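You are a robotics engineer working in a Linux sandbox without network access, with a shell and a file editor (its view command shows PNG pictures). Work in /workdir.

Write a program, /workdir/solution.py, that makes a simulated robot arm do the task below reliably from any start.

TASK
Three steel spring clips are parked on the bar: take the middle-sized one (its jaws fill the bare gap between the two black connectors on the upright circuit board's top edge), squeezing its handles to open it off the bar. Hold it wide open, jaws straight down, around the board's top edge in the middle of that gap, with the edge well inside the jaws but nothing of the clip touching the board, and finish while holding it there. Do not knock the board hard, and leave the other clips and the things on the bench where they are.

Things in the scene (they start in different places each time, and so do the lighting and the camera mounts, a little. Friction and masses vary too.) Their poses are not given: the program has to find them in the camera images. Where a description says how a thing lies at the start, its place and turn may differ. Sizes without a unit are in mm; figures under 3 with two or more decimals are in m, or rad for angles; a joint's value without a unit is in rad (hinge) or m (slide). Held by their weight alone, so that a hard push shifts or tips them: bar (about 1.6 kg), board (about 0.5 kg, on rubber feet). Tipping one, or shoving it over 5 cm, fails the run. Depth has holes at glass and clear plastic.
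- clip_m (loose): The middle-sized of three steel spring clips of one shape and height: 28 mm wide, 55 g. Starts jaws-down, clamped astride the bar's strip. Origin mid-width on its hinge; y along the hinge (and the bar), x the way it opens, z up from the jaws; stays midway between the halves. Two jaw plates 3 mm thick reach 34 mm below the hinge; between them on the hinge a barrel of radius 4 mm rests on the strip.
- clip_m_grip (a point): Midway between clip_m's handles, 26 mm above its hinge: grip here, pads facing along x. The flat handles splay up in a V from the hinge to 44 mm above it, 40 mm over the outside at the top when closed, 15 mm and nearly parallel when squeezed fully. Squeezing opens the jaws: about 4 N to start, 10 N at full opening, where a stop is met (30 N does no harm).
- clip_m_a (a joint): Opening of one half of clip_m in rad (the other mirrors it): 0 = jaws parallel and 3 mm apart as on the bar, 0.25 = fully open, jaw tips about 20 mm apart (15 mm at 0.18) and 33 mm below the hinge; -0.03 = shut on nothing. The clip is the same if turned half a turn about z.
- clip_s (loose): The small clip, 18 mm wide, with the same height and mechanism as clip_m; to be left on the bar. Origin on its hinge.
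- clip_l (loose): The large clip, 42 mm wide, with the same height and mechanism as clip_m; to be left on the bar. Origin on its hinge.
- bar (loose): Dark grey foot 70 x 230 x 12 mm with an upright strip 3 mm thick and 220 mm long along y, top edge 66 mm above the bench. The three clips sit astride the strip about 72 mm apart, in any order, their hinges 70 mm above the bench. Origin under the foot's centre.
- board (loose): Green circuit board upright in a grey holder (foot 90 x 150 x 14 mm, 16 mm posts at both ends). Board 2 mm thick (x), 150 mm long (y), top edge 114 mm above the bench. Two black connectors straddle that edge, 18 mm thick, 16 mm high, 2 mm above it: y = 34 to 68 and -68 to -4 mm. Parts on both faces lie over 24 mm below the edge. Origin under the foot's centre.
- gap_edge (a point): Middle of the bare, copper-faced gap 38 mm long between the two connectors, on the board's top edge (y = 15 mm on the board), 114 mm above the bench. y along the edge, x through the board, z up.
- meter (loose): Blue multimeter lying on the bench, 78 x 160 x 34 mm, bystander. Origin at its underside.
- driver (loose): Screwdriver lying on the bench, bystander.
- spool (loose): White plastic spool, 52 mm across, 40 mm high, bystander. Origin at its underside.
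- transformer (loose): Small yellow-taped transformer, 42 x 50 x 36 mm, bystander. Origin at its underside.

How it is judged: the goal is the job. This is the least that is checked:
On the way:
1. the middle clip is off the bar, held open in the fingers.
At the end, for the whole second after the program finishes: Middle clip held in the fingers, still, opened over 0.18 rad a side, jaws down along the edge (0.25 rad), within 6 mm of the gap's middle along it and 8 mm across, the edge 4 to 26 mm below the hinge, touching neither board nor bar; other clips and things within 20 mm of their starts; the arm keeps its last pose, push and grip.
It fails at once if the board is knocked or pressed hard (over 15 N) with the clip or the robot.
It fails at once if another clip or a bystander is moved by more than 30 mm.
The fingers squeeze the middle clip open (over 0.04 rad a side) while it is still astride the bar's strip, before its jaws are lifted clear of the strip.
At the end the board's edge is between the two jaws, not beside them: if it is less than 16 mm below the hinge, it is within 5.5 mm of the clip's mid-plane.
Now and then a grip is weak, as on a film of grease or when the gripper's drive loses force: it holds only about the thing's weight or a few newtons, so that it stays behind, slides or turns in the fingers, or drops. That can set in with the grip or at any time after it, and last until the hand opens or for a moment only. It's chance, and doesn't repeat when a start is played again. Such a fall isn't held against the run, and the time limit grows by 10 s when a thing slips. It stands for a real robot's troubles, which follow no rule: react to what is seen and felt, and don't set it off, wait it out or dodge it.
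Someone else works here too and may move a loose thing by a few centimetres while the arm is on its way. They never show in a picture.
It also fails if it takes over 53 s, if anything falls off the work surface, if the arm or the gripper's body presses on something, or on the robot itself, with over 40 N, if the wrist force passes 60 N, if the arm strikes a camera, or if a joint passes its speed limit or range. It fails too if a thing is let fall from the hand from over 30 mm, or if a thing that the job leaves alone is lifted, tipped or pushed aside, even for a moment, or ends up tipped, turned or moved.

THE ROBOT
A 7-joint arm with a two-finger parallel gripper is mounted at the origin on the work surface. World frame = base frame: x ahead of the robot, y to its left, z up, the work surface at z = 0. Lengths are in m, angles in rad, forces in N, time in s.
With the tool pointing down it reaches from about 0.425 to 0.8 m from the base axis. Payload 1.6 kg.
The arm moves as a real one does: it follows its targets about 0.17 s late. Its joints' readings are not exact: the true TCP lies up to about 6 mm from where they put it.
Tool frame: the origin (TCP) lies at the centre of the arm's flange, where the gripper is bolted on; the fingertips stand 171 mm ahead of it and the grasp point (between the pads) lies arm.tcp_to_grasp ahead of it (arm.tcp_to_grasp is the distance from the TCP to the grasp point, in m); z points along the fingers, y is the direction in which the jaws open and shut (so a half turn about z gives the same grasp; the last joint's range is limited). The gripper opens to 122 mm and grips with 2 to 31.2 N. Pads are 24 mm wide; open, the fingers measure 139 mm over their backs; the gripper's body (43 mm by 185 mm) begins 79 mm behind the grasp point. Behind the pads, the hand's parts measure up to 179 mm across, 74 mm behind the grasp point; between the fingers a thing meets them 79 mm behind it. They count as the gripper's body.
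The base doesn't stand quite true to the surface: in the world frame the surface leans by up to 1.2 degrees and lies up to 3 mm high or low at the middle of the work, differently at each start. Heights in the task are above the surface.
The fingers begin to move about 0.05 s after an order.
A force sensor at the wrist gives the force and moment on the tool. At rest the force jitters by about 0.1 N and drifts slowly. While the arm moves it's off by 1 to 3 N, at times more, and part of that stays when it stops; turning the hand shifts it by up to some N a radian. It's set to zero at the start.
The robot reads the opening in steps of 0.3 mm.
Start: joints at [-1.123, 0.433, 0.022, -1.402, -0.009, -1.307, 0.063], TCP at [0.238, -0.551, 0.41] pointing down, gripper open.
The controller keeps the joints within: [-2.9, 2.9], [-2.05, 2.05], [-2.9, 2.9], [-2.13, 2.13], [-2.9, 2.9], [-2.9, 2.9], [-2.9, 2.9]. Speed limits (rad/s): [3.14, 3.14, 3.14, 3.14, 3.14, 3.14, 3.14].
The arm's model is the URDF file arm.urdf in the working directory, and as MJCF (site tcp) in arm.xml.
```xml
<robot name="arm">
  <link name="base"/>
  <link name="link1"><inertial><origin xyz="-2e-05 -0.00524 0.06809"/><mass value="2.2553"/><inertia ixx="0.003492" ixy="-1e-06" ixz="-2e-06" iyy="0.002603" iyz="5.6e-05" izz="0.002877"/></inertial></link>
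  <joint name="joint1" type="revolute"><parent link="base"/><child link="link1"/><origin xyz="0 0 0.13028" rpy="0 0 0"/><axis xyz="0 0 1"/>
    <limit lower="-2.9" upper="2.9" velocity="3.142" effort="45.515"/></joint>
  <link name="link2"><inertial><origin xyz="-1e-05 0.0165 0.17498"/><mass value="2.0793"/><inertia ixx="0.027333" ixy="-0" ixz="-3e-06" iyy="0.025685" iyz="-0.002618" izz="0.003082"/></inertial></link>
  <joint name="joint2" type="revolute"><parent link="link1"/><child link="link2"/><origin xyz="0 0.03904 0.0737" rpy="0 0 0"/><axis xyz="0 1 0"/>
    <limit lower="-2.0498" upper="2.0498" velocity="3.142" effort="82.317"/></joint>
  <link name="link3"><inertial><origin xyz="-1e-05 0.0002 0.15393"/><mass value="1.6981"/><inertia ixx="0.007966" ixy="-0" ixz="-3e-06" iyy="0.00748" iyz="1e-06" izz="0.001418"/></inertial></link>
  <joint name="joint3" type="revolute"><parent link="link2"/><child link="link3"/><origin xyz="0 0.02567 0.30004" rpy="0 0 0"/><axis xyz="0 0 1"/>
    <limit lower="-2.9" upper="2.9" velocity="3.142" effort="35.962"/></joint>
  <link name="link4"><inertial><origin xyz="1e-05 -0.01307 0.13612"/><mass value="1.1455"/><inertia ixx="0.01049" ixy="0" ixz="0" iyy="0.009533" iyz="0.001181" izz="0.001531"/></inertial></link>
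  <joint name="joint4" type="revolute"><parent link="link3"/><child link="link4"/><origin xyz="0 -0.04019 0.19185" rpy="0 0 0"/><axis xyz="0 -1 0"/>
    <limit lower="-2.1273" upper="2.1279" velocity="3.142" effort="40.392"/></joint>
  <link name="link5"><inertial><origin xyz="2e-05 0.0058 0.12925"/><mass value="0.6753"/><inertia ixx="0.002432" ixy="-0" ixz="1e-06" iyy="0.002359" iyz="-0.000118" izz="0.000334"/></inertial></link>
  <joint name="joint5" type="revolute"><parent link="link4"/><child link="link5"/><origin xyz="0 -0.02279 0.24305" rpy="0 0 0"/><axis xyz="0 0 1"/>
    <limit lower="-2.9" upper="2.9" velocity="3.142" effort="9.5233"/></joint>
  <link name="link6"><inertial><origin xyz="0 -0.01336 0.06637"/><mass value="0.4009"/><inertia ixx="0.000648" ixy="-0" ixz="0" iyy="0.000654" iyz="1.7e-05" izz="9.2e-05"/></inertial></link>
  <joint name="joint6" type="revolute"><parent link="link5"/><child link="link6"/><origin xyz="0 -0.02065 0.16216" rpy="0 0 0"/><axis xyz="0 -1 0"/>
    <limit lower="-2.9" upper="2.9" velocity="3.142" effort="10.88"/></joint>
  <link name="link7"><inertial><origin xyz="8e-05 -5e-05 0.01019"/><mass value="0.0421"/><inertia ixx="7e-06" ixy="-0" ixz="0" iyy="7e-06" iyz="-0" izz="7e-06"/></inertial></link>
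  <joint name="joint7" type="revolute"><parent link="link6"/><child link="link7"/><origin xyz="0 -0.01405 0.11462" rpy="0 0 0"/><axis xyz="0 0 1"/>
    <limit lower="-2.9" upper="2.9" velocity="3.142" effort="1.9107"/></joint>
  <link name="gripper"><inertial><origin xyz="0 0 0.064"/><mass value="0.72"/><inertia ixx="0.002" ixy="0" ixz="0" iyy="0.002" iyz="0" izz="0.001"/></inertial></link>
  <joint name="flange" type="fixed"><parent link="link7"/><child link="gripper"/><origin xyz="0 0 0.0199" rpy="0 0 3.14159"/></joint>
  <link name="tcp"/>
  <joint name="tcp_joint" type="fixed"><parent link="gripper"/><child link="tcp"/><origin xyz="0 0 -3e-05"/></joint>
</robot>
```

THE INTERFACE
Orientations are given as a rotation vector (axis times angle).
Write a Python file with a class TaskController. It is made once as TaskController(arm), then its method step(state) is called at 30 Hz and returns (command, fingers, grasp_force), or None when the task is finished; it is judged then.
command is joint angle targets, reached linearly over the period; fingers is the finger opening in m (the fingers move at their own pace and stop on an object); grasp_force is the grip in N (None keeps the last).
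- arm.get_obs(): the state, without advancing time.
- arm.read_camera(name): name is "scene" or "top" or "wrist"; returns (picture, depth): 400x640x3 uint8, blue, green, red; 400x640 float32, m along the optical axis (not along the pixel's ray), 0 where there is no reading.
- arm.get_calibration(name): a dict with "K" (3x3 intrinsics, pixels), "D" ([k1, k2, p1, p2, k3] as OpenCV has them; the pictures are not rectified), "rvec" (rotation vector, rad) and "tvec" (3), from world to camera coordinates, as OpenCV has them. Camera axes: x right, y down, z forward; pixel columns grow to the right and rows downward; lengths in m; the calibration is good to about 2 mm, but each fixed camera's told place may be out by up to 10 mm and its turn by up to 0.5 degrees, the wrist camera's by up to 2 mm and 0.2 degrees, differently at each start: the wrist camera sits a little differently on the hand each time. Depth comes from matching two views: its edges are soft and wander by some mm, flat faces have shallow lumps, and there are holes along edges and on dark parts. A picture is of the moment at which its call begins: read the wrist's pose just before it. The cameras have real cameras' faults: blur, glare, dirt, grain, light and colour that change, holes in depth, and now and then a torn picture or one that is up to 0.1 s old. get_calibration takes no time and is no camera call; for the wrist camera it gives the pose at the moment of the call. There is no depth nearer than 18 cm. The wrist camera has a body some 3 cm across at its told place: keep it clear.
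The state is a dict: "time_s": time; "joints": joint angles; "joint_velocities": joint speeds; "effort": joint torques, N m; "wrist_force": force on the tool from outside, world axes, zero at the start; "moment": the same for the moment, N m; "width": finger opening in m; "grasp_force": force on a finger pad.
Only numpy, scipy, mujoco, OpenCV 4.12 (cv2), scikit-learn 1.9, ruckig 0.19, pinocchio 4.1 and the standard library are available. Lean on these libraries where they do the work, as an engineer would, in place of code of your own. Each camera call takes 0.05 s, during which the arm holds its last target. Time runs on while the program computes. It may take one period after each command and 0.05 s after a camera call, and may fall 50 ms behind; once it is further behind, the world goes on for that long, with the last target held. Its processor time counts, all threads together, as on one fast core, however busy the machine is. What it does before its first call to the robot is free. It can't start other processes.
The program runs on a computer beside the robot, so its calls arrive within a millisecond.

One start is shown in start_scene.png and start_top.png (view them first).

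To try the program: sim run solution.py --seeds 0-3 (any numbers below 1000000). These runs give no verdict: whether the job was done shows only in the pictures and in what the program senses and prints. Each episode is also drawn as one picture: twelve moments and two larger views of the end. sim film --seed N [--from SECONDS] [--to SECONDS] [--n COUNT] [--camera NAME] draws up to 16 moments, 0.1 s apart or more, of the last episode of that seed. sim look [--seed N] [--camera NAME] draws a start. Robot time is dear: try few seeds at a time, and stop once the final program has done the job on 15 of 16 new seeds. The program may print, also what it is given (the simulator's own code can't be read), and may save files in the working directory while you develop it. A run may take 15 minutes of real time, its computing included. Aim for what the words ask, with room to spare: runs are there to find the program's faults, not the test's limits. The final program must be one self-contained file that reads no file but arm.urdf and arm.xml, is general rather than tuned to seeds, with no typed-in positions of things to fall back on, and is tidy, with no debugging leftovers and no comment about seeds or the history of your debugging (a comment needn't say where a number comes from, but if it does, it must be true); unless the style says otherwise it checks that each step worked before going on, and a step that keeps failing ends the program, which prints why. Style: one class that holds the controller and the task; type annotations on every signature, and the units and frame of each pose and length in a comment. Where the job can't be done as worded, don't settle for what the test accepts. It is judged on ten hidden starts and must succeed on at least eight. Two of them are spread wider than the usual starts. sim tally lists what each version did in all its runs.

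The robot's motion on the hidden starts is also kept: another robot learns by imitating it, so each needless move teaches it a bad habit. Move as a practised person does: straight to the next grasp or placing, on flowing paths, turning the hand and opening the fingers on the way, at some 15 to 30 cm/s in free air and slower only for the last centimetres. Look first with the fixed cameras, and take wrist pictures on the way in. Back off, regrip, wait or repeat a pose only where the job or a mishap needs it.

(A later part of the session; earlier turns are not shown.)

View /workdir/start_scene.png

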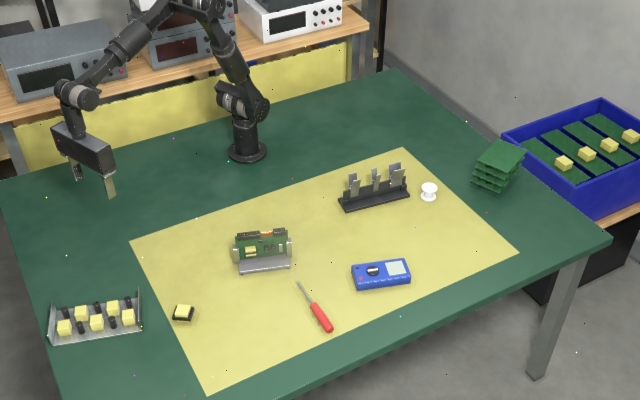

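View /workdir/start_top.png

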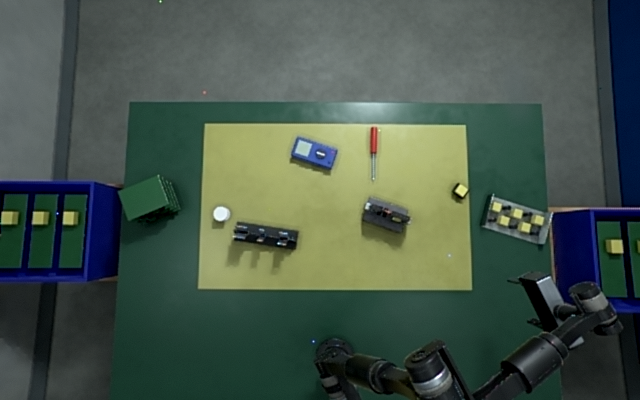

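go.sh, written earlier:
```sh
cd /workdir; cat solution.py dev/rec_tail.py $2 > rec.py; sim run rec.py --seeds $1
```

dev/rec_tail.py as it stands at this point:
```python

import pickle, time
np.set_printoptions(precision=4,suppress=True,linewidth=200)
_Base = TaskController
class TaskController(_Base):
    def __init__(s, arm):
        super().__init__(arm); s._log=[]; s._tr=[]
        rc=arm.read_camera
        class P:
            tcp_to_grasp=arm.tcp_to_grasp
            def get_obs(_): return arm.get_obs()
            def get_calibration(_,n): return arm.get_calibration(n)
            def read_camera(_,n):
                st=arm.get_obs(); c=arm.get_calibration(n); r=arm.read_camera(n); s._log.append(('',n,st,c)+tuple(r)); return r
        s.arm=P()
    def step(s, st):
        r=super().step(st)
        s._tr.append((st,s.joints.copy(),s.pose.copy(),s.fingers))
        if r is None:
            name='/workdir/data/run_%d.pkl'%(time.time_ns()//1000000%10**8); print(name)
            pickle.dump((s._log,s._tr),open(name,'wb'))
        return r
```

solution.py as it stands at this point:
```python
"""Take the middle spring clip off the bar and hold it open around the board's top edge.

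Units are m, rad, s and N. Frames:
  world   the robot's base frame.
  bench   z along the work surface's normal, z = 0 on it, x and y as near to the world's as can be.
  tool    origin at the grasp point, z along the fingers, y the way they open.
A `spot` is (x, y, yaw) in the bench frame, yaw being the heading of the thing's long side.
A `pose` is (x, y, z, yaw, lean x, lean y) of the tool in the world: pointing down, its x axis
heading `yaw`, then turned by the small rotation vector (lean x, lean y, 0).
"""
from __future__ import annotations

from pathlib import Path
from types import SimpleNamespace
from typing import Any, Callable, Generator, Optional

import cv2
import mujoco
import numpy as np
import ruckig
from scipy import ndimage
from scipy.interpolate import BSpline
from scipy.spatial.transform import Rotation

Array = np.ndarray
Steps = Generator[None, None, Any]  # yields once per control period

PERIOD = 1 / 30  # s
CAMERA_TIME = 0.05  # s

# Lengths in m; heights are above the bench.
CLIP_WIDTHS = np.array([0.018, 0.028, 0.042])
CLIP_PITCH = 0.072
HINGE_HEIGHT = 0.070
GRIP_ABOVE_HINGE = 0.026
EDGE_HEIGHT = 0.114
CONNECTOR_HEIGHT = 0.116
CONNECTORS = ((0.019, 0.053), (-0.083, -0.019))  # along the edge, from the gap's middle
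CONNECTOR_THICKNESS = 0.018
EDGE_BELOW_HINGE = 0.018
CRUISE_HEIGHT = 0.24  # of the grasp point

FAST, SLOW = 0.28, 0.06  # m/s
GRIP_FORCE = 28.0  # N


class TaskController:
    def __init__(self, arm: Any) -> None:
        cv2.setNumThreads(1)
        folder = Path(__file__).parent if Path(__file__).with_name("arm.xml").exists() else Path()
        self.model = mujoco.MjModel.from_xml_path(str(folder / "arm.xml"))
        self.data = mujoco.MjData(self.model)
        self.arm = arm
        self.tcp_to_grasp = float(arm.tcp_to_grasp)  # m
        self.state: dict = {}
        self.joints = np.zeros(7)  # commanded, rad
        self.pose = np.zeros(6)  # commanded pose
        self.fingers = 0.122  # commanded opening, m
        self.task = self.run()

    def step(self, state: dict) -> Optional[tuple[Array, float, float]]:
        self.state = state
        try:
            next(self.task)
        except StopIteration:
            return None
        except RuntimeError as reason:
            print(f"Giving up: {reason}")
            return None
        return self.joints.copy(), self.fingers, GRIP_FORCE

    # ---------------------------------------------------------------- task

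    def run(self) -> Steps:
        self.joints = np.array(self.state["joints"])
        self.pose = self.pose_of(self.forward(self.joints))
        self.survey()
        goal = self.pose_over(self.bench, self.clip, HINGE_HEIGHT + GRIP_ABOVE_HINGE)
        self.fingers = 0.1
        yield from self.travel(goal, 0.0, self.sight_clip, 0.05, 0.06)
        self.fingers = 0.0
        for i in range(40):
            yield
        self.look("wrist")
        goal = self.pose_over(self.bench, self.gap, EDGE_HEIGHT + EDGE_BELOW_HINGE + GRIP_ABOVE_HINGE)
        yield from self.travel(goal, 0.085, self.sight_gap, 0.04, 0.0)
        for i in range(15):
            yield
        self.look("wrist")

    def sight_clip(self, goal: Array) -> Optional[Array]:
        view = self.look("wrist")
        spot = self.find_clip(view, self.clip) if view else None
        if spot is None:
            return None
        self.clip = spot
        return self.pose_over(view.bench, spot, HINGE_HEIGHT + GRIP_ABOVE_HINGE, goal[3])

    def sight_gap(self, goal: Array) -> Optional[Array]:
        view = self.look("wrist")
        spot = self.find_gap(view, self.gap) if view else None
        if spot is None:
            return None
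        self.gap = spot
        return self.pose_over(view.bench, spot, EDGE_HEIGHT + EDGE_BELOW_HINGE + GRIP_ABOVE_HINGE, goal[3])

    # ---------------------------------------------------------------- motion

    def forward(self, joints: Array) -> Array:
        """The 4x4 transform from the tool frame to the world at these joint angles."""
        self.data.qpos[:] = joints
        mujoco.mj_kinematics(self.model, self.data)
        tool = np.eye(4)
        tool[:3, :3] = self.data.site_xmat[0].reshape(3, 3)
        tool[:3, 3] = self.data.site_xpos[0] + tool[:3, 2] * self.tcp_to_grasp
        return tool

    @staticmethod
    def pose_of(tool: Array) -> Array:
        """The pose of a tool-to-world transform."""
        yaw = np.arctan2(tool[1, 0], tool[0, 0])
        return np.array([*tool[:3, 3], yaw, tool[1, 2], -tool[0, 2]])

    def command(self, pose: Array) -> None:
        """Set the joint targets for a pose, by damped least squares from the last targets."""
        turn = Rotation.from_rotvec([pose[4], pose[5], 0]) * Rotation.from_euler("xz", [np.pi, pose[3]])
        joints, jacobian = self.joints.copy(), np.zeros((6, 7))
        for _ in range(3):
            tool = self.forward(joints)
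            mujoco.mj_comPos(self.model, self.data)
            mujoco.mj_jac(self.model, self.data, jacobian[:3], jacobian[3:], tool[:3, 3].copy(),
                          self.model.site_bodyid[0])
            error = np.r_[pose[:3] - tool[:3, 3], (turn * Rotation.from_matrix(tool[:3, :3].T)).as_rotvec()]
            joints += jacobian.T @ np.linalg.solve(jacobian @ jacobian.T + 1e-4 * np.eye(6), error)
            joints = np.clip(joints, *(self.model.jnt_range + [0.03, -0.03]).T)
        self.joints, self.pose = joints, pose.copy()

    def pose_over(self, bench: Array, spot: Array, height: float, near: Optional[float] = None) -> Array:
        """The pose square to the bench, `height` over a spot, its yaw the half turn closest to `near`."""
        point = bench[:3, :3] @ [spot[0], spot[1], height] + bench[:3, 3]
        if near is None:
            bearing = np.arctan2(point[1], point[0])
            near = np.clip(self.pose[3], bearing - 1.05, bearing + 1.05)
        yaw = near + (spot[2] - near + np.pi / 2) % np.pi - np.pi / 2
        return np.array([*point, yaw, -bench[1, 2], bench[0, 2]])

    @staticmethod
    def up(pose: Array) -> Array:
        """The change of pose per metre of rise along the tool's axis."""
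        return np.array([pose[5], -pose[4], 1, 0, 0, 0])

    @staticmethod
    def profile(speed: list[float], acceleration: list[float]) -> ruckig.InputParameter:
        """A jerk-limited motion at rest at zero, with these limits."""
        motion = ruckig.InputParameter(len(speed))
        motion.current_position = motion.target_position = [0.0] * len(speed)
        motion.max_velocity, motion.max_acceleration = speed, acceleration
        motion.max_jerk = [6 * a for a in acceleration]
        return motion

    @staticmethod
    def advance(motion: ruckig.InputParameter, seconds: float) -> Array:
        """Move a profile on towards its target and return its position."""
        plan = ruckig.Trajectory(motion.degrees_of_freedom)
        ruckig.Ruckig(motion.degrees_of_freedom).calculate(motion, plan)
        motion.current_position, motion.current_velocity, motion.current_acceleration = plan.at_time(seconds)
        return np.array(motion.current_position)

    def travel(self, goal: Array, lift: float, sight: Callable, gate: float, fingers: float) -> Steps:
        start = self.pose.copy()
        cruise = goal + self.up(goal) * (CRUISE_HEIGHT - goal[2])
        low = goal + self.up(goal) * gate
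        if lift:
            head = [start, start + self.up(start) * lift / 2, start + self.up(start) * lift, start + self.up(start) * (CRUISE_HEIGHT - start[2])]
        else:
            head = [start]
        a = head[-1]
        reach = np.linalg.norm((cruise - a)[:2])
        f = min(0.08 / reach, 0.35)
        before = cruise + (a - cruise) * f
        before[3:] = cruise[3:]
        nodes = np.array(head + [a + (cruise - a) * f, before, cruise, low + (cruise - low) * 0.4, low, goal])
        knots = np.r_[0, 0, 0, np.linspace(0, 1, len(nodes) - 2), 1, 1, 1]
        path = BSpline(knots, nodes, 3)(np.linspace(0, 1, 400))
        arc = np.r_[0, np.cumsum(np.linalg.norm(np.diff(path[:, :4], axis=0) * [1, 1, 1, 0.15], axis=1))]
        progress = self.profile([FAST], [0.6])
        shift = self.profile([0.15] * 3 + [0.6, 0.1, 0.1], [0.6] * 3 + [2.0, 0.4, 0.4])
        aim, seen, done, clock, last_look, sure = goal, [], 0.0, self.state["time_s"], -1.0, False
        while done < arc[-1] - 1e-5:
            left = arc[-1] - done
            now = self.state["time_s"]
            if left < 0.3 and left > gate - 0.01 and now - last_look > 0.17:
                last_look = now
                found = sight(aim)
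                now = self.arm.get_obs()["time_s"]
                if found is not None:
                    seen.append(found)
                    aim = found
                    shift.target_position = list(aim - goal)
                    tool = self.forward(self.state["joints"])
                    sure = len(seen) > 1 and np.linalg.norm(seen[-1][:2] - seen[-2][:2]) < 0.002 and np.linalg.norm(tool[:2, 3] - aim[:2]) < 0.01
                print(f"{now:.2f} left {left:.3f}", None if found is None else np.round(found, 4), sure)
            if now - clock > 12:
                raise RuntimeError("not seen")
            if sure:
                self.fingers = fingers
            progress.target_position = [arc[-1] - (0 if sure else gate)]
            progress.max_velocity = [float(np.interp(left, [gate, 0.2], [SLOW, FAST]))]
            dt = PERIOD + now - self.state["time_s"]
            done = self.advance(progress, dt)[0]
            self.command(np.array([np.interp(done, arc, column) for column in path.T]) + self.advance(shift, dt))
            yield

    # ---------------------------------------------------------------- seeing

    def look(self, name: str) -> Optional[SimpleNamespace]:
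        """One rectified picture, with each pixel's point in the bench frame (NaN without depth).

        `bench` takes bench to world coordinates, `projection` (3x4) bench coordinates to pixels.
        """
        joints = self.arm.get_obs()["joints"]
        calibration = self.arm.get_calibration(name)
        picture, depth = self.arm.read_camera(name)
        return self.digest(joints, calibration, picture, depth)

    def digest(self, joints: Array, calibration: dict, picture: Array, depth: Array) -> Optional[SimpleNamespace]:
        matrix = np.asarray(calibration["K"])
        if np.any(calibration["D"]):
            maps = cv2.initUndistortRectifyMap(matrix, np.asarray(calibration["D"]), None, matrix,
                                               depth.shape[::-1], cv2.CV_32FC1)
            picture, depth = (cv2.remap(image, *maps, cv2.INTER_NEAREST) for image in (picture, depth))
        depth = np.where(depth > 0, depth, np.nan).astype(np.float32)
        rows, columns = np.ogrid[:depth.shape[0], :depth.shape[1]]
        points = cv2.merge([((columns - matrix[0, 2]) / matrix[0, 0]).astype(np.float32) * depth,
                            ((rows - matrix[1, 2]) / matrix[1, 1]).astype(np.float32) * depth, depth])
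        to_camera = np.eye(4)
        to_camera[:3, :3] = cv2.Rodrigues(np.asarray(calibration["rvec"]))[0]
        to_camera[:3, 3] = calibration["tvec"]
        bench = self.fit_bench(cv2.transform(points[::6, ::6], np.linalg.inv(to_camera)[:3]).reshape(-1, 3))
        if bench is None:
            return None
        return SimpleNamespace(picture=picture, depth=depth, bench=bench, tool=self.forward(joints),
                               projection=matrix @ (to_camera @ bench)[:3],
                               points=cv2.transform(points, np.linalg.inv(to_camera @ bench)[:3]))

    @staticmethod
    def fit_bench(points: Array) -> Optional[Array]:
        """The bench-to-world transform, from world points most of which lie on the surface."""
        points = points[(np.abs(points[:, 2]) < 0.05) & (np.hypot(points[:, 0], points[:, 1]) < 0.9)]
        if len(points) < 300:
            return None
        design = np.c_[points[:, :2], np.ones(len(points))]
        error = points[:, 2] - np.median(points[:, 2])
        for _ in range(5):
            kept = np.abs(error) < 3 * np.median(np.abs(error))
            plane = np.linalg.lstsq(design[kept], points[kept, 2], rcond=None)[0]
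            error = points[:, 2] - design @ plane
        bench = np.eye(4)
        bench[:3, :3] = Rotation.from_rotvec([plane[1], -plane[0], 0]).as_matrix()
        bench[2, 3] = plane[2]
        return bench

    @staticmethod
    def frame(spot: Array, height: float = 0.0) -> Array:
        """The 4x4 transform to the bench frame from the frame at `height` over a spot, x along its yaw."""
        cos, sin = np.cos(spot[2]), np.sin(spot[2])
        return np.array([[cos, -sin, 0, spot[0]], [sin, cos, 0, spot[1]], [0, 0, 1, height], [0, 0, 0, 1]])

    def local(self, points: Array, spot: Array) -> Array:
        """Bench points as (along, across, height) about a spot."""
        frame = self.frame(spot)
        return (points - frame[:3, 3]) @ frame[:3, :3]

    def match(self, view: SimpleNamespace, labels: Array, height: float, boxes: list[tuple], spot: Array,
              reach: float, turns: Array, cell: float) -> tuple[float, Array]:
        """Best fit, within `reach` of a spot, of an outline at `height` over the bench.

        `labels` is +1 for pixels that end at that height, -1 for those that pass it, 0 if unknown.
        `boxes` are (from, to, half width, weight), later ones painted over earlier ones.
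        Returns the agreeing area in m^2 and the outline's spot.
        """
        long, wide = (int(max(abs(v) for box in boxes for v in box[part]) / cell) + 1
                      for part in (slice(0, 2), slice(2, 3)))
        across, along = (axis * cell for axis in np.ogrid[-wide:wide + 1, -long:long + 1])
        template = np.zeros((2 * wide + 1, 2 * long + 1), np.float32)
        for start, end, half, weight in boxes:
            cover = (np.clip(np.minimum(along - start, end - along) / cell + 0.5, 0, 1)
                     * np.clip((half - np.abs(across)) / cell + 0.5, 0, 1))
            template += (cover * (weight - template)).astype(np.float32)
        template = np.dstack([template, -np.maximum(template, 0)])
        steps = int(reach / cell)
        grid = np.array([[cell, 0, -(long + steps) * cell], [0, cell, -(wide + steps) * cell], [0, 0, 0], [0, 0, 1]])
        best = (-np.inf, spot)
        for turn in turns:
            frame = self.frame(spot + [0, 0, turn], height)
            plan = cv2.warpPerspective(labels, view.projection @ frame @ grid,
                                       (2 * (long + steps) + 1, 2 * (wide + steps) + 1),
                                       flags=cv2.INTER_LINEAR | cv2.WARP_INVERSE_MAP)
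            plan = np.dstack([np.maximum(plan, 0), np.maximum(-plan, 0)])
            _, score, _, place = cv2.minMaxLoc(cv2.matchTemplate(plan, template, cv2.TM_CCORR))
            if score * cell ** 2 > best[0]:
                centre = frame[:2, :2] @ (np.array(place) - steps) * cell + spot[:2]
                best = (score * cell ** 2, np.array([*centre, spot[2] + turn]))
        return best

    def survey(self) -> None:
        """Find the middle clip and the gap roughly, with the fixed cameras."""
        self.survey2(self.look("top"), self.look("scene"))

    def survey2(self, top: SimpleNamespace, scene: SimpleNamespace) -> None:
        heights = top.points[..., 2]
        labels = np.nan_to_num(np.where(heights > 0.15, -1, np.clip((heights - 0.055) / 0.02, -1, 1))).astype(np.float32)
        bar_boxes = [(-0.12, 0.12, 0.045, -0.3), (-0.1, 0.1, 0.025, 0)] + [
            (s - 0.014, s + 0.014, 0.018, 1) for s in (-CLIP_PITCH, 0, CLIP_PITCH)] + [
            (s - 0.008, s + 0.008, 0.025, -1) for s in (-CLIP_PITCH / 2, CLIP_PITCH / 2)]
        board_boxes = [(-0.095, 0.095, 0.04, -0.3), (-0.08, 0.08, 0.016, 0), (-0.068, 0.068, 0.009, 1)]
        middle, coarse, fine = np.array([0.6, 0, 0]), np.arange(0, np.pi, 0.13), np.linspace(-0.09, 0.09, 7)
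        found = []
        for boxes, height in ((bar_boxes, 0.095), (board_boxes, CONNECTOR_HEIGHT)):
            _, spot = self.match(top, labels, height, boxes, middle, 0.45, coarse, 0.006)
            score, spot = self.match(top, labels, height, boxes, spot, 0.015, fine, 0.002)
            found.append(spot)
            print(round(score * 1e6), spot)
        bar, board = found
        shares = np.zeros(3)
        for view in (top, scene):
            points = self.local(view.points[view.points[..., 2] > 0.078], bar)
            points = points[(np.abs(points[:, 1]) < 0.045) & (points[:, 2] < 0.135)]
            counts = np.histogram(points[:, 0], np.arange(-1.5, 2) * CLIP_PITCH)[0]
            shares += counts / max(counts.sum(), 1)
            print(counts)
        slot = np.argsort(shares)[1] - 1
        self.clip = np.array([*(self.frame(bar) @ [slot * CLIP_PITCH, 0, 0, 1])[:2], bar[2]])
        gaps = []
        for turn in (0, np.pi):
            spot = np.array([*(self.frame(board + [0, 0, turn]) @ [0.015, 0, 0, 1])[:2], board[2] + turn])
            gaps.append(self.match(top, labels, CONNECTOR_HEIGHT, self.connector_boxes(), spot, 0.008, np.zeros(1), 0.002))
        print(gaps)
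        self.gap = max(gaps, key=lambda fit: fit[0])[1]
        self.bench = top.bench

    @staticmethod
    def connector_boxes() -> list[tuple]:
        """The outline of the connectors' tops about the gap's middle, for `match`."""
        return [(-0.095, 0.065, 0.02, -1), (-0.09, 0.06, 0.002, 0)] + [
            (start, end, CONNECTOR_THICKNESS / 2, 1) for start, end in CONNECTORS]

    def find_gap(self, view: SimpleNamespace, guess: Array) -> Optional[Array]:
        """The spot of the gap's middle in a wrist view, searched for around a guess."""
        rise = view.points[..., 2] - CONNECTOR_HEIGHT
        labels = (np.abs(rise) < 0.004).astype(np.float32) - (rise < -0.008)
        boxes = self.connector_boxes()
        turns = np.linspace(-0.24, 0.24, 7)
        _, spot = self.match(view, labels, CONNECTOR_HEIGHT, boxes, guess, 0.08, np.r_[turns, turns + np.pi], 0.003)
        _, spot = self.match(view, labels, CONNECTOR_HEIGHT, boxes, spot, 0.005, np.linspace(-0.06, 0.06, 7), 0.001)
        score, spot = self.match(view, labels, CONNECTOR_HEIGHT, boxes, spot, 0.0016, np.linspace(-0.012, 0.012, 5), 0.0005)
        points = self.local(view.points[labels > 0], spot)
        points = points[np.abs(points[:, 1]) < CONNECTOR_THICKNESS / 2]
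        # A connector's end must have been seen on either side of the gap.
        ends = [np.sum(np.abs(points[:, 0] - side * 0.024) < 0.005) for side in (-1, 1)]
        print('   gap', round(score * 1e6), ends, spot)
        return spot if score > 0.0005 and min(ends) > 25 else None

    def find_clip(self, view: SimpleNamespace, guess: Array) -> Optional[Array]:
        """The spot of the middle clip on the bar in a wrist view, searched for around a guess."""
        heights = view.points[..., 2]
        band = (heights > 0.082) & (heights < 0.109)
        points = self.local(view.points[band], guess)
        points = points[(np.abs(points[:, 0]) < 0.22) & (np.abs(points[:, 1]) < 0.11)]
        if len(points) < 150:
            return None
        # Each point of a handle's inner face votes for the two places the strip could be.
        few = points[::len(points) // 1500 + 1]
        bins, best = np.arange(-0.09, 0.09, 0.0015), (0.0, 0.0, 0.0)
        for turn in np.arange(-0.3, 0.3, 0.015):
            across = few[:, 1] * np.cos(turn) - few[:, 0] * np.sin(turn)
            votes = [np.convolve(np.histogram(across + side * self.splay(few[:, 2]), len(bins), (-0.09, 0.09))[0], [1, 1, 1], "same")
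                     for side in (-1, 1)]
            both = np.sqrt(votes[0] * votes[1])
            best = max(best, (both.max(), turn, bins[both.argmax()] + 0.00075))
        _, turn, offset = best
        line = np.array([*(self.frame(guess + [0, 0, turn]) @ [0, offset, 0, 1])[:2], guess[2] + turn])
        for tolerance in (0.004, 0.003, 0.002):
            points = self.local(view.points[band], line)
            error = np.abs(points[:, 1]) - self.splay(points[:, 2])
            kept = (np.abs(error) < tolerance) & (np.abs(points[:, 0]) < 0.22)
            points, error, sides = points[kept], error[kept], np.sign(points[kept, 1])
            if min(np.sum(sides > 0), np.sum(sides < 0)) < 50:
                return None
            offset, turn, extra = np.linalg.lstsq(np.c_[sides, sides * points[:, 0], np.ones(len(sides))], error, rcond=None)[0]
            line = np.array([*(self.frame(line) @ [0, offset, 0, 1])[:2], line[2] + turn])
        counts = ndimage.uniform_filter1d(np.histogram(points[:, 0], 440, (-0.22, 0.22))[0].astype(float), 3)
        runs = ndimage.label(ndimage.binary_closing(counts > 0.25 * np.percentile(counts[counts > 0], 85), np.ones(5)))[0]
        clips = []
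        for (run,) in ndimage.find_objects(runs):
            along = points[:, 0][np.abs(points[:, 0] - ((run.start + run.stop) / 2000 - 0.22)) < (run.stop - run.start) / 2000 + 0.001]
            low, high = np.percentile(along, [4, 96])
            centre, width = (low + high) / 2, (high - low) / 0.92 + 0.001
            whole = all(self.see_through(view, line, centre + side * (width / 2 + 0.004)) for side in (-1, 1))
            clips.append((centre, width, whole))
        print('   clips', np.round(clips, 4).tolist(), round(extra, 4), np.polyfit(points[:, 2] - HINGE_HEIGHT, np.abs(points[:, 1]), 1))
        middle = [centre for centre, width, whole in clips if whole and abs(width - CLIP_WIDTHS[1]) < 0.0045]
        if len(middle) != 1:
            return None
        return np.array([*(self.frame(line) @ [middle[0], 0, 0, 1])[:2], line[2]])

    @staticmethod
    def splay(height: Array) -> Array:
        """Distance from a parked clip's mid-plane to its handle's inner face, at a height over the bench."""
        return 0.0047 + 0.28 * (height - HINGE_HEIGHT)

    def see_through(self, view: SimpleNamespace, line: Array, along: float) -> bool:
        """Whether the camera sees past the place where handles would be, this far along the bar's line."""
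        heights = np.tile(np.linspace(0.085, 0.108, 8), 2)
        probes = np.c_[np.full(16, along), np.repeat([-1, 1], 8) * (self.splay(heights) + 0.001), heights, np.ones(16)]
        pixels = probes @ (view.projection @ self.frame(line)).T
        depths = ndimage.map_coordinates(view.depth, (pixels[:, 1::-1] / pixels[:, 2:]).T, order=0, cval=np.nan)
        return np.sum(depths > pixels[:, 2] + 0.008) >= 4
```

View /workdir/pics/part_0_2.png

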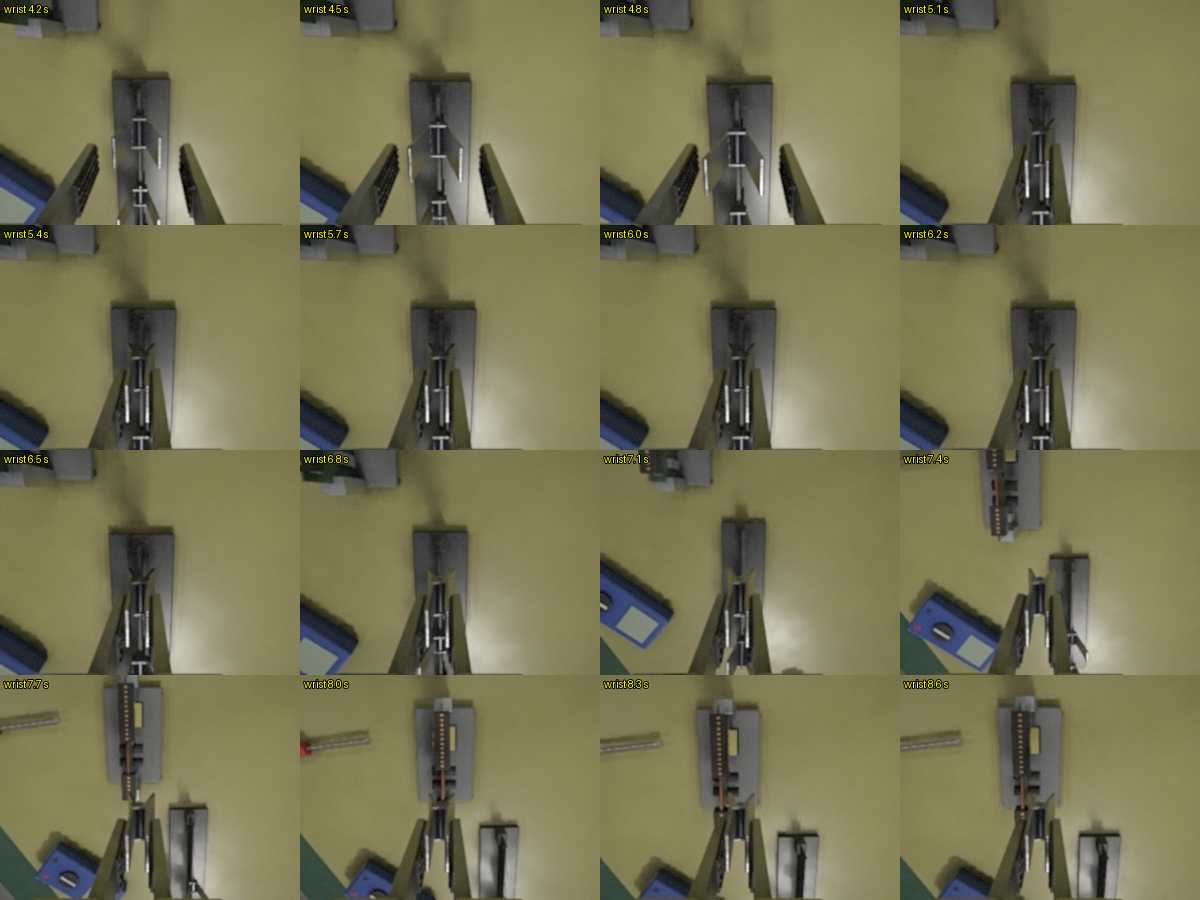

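```bash
cd /workdir; python3 - <<'E'
s=open('solution.py').read()
s=s.replace("min(ends) > 25","max(ends) > 25").replace("now - clock > 12","now - clock > 7")
open('solution.py','w').write(s)
s=open('dev/rec_tail.py').read()
s=s.replace("""            name='/workdir/data/run_%d.pkl'%(time.time_ns()//1000000%10**8); print(name)
            pickle.dump((s._log,s._tr),open(name,'wb'))""","""            name='/workdir/data/run_%d'%(time.time_ns()//1000000%10**8); print(name)
            pickle.dump(s._tr,open(name+'_tr.pkl','wb'))
            for i in range(0,len(s._log),30): pickle.dump(s._log[i:i+30],open(name+'_im%03d.pkl'%i,'wb'))""")
open('dev/rec_tail.py','w').write(s)
E
cat > dev/lib.py <<'E'
import sys; sys.path.insert(0,'/workdir')
import numpy as np, pickle, glob, time, types, cv2, solution as S
np.set_printoptions(precision=4,suppress=True,linewidth=200)
def ctl(): return S.TaskController(types.SimpleNamespace(tcp_to_grasp=.1597))
def runs(): return [f[:-7] for f in sorted(glob.glob('/workdir/data/run_*_tr.pkl'))]
def load(n):
    log=[]
    for f in sorted(glob.glob(n+'_im*')): log+=pickle.load(open(f,'rb'))
    return log,pickle.load(open(n+'_tr.pkl','rb'))
def hmap(v):
    h=cv2.applyColorMap(np.clip(np.nan_to_num(v.points[...,2]+.02)/.2*255,0,255).astype(np.uint8),cv2.COLORMAP_TURBO); h[np.isnan(v.depth)]=0; return h
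def grid(ims,n):
    ims=list(ims); ims+=[np.zeros_like(ims[0])]*(-len(ims)%n)
    return np.vstack([np.hstack(ims[i:i+n]) for i in range(0,len(ims),n)])
E
bash dev/go.sh 1,3 | grep -v clips
```

```text
seed 1: ran (11.37 s, 0.05 s of it while the program computed)
  peaks (forces smoothed over 0.04 s; joint_speed as a share of its limit): {'wrist_N': 16.27, 'joint_speed': 0.3}
  printed:
    2000 [ 0.5788 -0.163   2.05  ]
    1987 [0.5925 0.2475 1.46  ]
    [25 42 61]
    [ 39 101 115]
    [(0.0007583245849609374, array([0.5951, 0.2704, 1.46  ])), (0.00048403753662109374, array([0.5918, 0.2405, 4.6016]))]
    1.77 left 0.299 None False
    1.95 left 0.247 [ 0.5835 -0.1837  0.0966 -1.0855 -0.0016  0.0181] False
    2.13 left 0.196 [ 0.5839 -0.1839  0.0966 -1.0832 -0.0018  0.0184] False
    2.32 left 0.147 [ 0.5841 -0.1831  0.0967 -1.0868 -0.0019  0.0185] False
    2.50 left 0.112 [ 0.5844 -0.1826  0.0967 -1.0883 -0.0019  0.0188] False
    2.68 left 0.090 [ 0.5844 -0.1824  0.0968 -1.0836 -0.0022  0.0189] True
    2.87 left 0.069 [ 0.5847 -0.1828  0.0968 -1.0861 -0.0018  0.019 ] True
    3.05 left 0.057 [ 0.5849 -0.1828  0.0968 -1.0871 -0.002   0.0192] True
    3.23 left 0.045 [ 0.5849 -0.1829  0.0969 -1.0874 -0.0018  0.0192] True
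       gap 0 [np.int64(0), np.int64(0)] [0.54   0.3168 1.308 ]
    7.13 left 0.292 None False
       gap 0 [np.int64(0), np.int64(0)] [0.5606 0.3125 1.388 ]
    7.32 left 0.241 None False
       gap 1 [np.int64(0), np.int64(0)] [0.5763 0.2239 1.614 ]
    7.50 left 0.189 None False
       gap 39 [np.int64(0), np.int64(0)] [0.6117 0.2457 1.392 ]
    7.68 left 0.143 None False
       gap 658 [np.int64(0), np.int64(0)] [0.6071 0.2474 1.452 ]
    7.87 left 0.111 None False
       gap 1010 [np.int64(323), np.int64(0)] [0.6067 0.2484 1.454 ]
    8.05 left 0.083 [ 0.6093  0.2489  0.1578 -1.6876 -0.0028  0.017 ] False
       gap 974 [np.int64(377), np.int64(30)] [0.6057 0.248  1.468 ]
    8.23 left 0.063 [ 0.6083  0.2485  0.1579 -1.6736 -0.0033  0.017 ] False
       gap 995 [np.int64(378), np.int64(62)] [0.6057 0.2485 1.468 ]
    8.42 left 0.048 [ 0.6083  0.249   0.1579 -1.6736 -0.0031  0.0169] False
       gap 936 [np.int64(387), np.int64(0)] [0.6068 0.2489 1.454 ]
    8.60 left 0.040 [ 0.6094  0.2493  0.1579 -1.6876 -0.0028  0.0169] True
       gap 937 [np.int64(465), np.int64(0)] [0.6062 0.2484 1.462 ]
    8.78 left 0.039 [ 0.6088  0.2488  0.1579 -1.6796 -0.0023  0.0169] True
    /workdir/data/run_16369734
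seed 3: ran (10.78 s, 0.05 s of it while the program computed)
  peaks (forces smoothed over 0.04 s; joint_speed as a share of its limit): {'wrist_N': 17.08, 'joint_speed': 0.35}; upsets: ['board was moved 25 mm at 7.0 s']
  printed:
    1776 [ 0.5249 -0.1299  1.66  ]
    1617 [0.5411 0.2508 1.2   ]
    [16 72 46]
    [ 55 190 101]
    [(0.0010346926269531249, array([0.5472, 0.2667, 1.2   ])), (0.0004581471252441406, array([0.5385, 0.2443, 4.3416]))]
    1.90 left 0.297 None False
    2.08 left 0.246 [ 0.5122 -0.0608  0.0937 -1.4889  0.0057 -0.02  ] False
    2.27 left 0.194 [ 0.5123 -0.0604  0.0936 -1.4896  0.0054 -0.0199] False
    2.45 left 0.146 None False
    2.63 left 0.113 None False
    2.82 left 0.088 None False
    3.00 left 0.069 [ 0.513  -0.0593  0.0937 -1.4907  0.0049 -0.0192] True
    3.18 left 0.054 None True
    3.37 left 0.043 [ 0.5131 -0.0594  0.0937 -1.4934  0.0055 -0.019 ] True
       gap 0 [np.int64(0), np.int64(0)] [0.5213 0.3173 1.288 ]
    6.77 left 0.293 None False
       gap 0 [np.int64(0), np.int64(0)] [0.4727 0.2791 4.4096]
    6.95 left 0.242 None False
       gap 543 [np.int64(3), np.int64(0)] [0.5334 0.2888 1.214 ]
    7.13 left 0.191 None False
       gap 1032 [np.int64(218), np.int64(8)] [0.535  0.2918 1.194 ]
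    7.32 left 0.143 [ 0.5317  0.291   0.1579 -1.9476  0.0051 -0.0199] False
       gap 1284 [np.int64(275), np.int64(157)] [0.535  0.2918 1.188 ]
    7.50 left 0.111 [ 0.5317  0.2911  0.1579 -1.9536  0.0044 -0.0203] False
       gap 1117 [np.int64(280), np.int64(72)] [0.5345 0.292  1.188 ]
    7.68 left 0.083 [ 0.5312  0.2914  0.1578 -1.9536  0.0038 -0.0204] False
       gap 945 [np.int64(241), np.int64(2)] [0.5352 0.2922 1.182 ]
    7.87 left 0.063 [ 0.5318  0.2917  0.1578 -1.9596  0.0032 -0.0203] False
       gap 1008 [np.int64(411), np.int64(0)] [0.5344 0.2931 1.194 ]
    8.05 left 0.048 [ 0.5311  0.2926  0.1578 -1.9476  0.003  -0.0205] True
       gap 986 [np.int64(398), np.int64(0)] [0.5351 0.2934 1.182 ]
    8.23 left 0.037 [ 0.5318  0.2929  0.1579 -1.9596  0.0028 -0.0204] True
    /workdir/data/run_16361417
seed 1 drawn, picture: /workdir/pics/film_12_1.png
seed 3 drawn, picture: /workdir/pics/film_12_3.png
2 run
```

```bash
cd /workdir; cat > dev/v4.py <<'E'
from lib import *
c=ctl(); rows=[]
for n in runs()[-2:]:
    log,tr=load(n)
    for i in (-9,-7,-5,-2,-1):
        l=log[i]; v=c.digest(l[2]['joints'],*l[3:])
        rows.append(np.vstack([l[4][:,170:430],hmap(v)[:,170:430]]))
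    for st,q,p,f in tr[90:]:
        t=c.forward(st['joints'])
        if n==runs()[-1] and (st['time_s']<6 or st['time_s']>8.5): print('%.2f'%st['time_s'],t[:3,3],p[2].round(4),st['wrist_force'].round(1),st['moment'].round(2),round(st['width'],4),round(st['grasp_force'],1))
cv2.imwrite('data/a.png',cv2.resize(grid(rows,5),None,fx=1.3,fy=1.3))
E
python3 dev/v4.py | awk 'NR%2==0'
```

View /workdir/data/a.png

```text
3.63 [ 0.5849 -0.1846  0.1249] 0.1132 [ 0.6  0.3 -0.6] [ 0.02 -0.02  0.01] 0.06 0.0
3.70 [ 0.5854 -0.1832  0.1209] 0.1092 [ 0.2  0.2 -0.6] [ 0.02 -0.01  0.  ] 0.06 0.0
3.77 [ 0.5857 -0.1821  0.1168] 0.1052 [ 0.4  0.9 -0.5] [ 0.02 -0.02  0.01] 0.06 0.0
3.83 [ 0.586  -0.1811  0.1128] 0.1013 [ 0.2  0.6 -0.4] [ 0.02 -0.02  0.  ] 0.06 0.0
3.90 [ 0.5862 -0.1806  0.1088] 0.0983 [-0.   0.6  0. ] [ 0.01 -0.03  0.  ] 0.06 0.0
3.97 [ 0.5859 -0.1807  0.1049] 0.0971 [ 0.2  0.6 -0.7] [ 0.02 -0.02  0.01] 0.06 0.0
4.03 [ 0.5855 -0.1814  0.1016] 0.0969 [ 0.1  0.8 -0.5] [ 0.01 -0.02  0.01] 0.06 0.0
4.10 [ 0.5851 -0.182   0.0992] 0.0969 [ 0.2  0.6 -0.6] [ 0.01 -0.01  0.02] 0.06 0.0
4.17 [ 0.5849 -0.1828  0.098 ] 0.0969 [ 0.2  0.4 -0.3] [-0.   -0.02  0.01] 0.0556 0.0
4.23 [ 0.5849 -0.183   0.0975] 0.0969 [ 0.4  0.1 -0.2] [ 0.01 -0.01  0.01] 0.0451 0.0
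4.30 [ 0.5855 -0.183   0.0985] 0.0969 [0.7 1.  4.1] [0.08 0.04 0.01] 0.0325 4.7
4.37 [ 0.5858 -0.1829  0.1   ] 0.0969 [-0.2  0.9 15.1] [0.13 0.23 0.01] 0.0197 8.3
4.43 [ 0.5858 -0.1829  0.1004] 0.0969 [-1.5  1.1 17.1] [ 0.2   0.41 -0.  ] 0.0153 27.9
4.50 [ 0.5858 -0.1829  0.1004] 0.0969 [-1.5  1.1 16.2] [0.15 0.42 0.  ] 0.0153 27.9
4.57 [ 0.5858 -0.1829  0.1005] 0.0969 [-1.6  1.  15.8] [ 0.14  0.41 -0.  ] 0.0153 27.9
4.63 [ 0.5858 -0.1828  0.1005] 0.0969 [-1.4  1.1 15.8] [ 0.16  0.4  -0.01] 0.0153 27.9
4.70 [ 0.5858 -0.1829  0.1005] 0.0969 [-1.7  1.  15.8] [ 0.15  0.41 -0.  ] 0.0153 27.9
4.77 [ 0.5858 -0.1828  0.1005] 0.0969 [-1.6  1.2 15.8] [ 0.14  0.41 -0.  ] 0.0153 27.9
4.83 [ 0.5858 -0.1828  0.1005] 0.0969 [-1.6  1.1 15.9] [ 0.15  0.4  -0.  ] 0.0153 27.9
4.90 [ 0.5858 -0.1828  0.1005] 0.0969 [-1.6  1.1 15.9] [ 0.16  0.41 -0.  ] 0.0153 27.9
4.97 [ 0.5858 -0.1829  0.1004] 0.0969 [-1.6  1.  15.8] [0.15 0.41 0.  ] 0.0153 27.9
5.03 [ 0.5858 -0.1829  0.1005] 0.0969 [-1.6  1.  15.8] [ 0.15  0.41 -0.01] 0.0153 27.9
5.10 [ 0.5858 -0.1829  0.1005] 0.0969 [-1.6  1.2 15.7] [ 0.15  0.4  -0.01] 0.0153 27.9
5.17 [ 0.5858 -0.1828  0.1005] 0.0969 [-1.7  1.1 15.9] [ 0.15  0.39 -0.01] 0.0153 27.9
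5.23 [ 0.5858 -0.1828  0.1005] 0.0969 [-1.6  1.2 16. ] [0.15 0.4  0.  ] 0.0153 27.9
5.30 [ 0.5858 -0.1829  0.1004] 0.0969 [-1.5  1.  16. ] [ 0.15  0.4  -0.01] 0.0153 27.9
5.37 [ 0.5858 -0.1828  0.1004] 0.0969 [-1.5  1.2 16.1] [ 0.15  0.41 -0.  ] 0.0153 27.9
5.48 [ 0.5858 -0.1828  0.1004] 0.097 [-1.5  1.2 15.9] [ 0.15  0.41 -0.01] 0.0153 27.9
5.55 [ 0.5858 -0.1829  0.1005] 0.0983 [-1.5  1.1 16. ] [ 0.14  0.41 -0.  ] 0.0153 27.9
5.62 [ 0.5858 -0.1829  0.1005] 0.1016 [-1.7  1.1 16. ] [ 0.14  0.4  -0.01] 0.0153 27.9
5.68 [ 0.5858 -0.1828  0.1005] 0.1076 [-1.1  0.9 14.6] [ 0.11  0.28 -0.01] 0.0153 27.9
5.75 [ 0.5858 -0.1828  0.1006] 0.1163 [0.3 0.5 9.4] [-0.01 -0.03  0.01] 0.0153 27.9
5.82 [ 0.5856 -0.1828  0.1008] 0.1276 [ 1.5 -0.9  1.2] [-0.15 -0.21  0.02] 0.0153 28.0
5.88 [ 0.5829 -0.1806  0.1023] 0.1416 [ 1.3  2.3 -2.1] [ 0.25 -0.26 -0.  ] 0.0153 28.0
5.95 [ 0.5815 -0.1804  0.1106] 0.1581 [-0.6  0.6 -1.9] [ 0.02 -0.01  0.01] 0.0153 28.0
8.52 [0.6053 0.2583 0.2089] 0.1978 [-1.3  0.1 -0.5] [ 0.01 -0.   -0.  ] 0.0153 28.0
8.63 [0.608  0.2496 0.2016] 0.1977 [-0.9  0.3 -0.8] [ 0.01 -0.01 -0.01] 0.0153 28.0
8.70 [0.6091 0.2458 0.1999] 0.1967 [-1.1  0.1 -0.9] [ 0.04  0.02 -0.02] 0.0153 28.0
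8.82 [0.6116 0.2411 0.1983] 0.1913 [-0.4 -1.2 -0.4] [-0.07 -0.04 -0.01] 0.0153 28.0
8.88 [0.6116 0.2424 0.1971] 0.1873 [-0.9 -0.6 -0.2] [-0.   -0.02 -0.01] 0.0153 28.0
8.95 [0.6111 0.2453 0.1943] 0.1833 [-0.8 -0.3 -0.8] [-0.01 -0.03 -0.01] 0.0153 28.0
9.02 [0.6099 0.248  0.1906] 0.1793 [-0.7 -0.8 -1. ] [-0.02 -0.03 -0.  ] 0.0153 28.0
9.08 [0.6086 0.2508 0.1868] 0.1753 [-0.4 -0.9 -0.6] [-0.03 -0.03  0.  ] 0.0153 28.0
9.15 [0.6077 0.2537 0.1828] 0.1713 [-0.8  0.1  0. ] [0.04 0.   0.  ] 0.0153 28.0
9.22 [0.6081 0.2541 0.1788] 0.1673 [-0.7  0.4 -0.1] [ 0.04  0.   -0.  ] 0.0153 28.0
9.28 [0.6094 0.252  0.1755] 0.1634 [-0.3 -0.  -0.1] [-0.02 -0.04 -0.01] 0.0153 28.0
9.35 [0.6097 0.2496 0.1708] 0.16 [-0.9 -0.4 -0.5] [ 0.   -0.02 -0.01] 0.0153 28.0
9.42 [0.6096 0.2471 0.1667] 0.1583 [-0.7 -0.4 -0.9] [-0.04 -0.04 -0.01] 0.0153 28.0
9.48 [0.6093 0.2459 0.1633] 0.1579 [-0.6 -0.3 -0.8] [-0.01 -0.01 -0.01] 0.0153 28.0
9.55 [0.6093 0.2455 0.1606] 0.1579 [-0.5  0.2 -0.6] [ 0.   -0.02 -0.01] 0.0153 28.0
9.62 [0.6095 0.2458 0.1592] 0.1579 [-0.8  0.  -0.4] [ 0.01 -0.01 -0.01] 0.0153 28.0
9.68 [0.6095 0.2462 0.1586] 0.1579 [-0.5 -0.2 -0.4] [ 0.   -0.01 -0.01] 0.0153 28.0
9.75 [0.6094 0.2468 0.1583] 0.1579 [-0.7 -0.  -0.1] [ 0.01 -0.01 -0.01] 0.0153 28.0
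9.82 [0.6092 0.2474 0.1582] 0.1579 [-0.7 -0.2 -0.2] [ 0.01 -0.02 -0.01] 0.0153 28.0
9.88 [0.609  0.2481 0.1581] 0.1579 [-0.8 -0.2 -0.5] [ 0.02 -0.01 -0.01] 0.0153 28.0
9.95 [0.6087 0.2489 0.1581] 0.1579 [-1.  -0.2 -0.7] [ 0.01 -0.02 -0.01] 0.0153 28.0
10.02 [0.6084 0.2498 0.158 ] 0.1579 [-0.9  0.1 -0.8] [ 0.02 -0.01 -0.01] 0.0153 28.0
```

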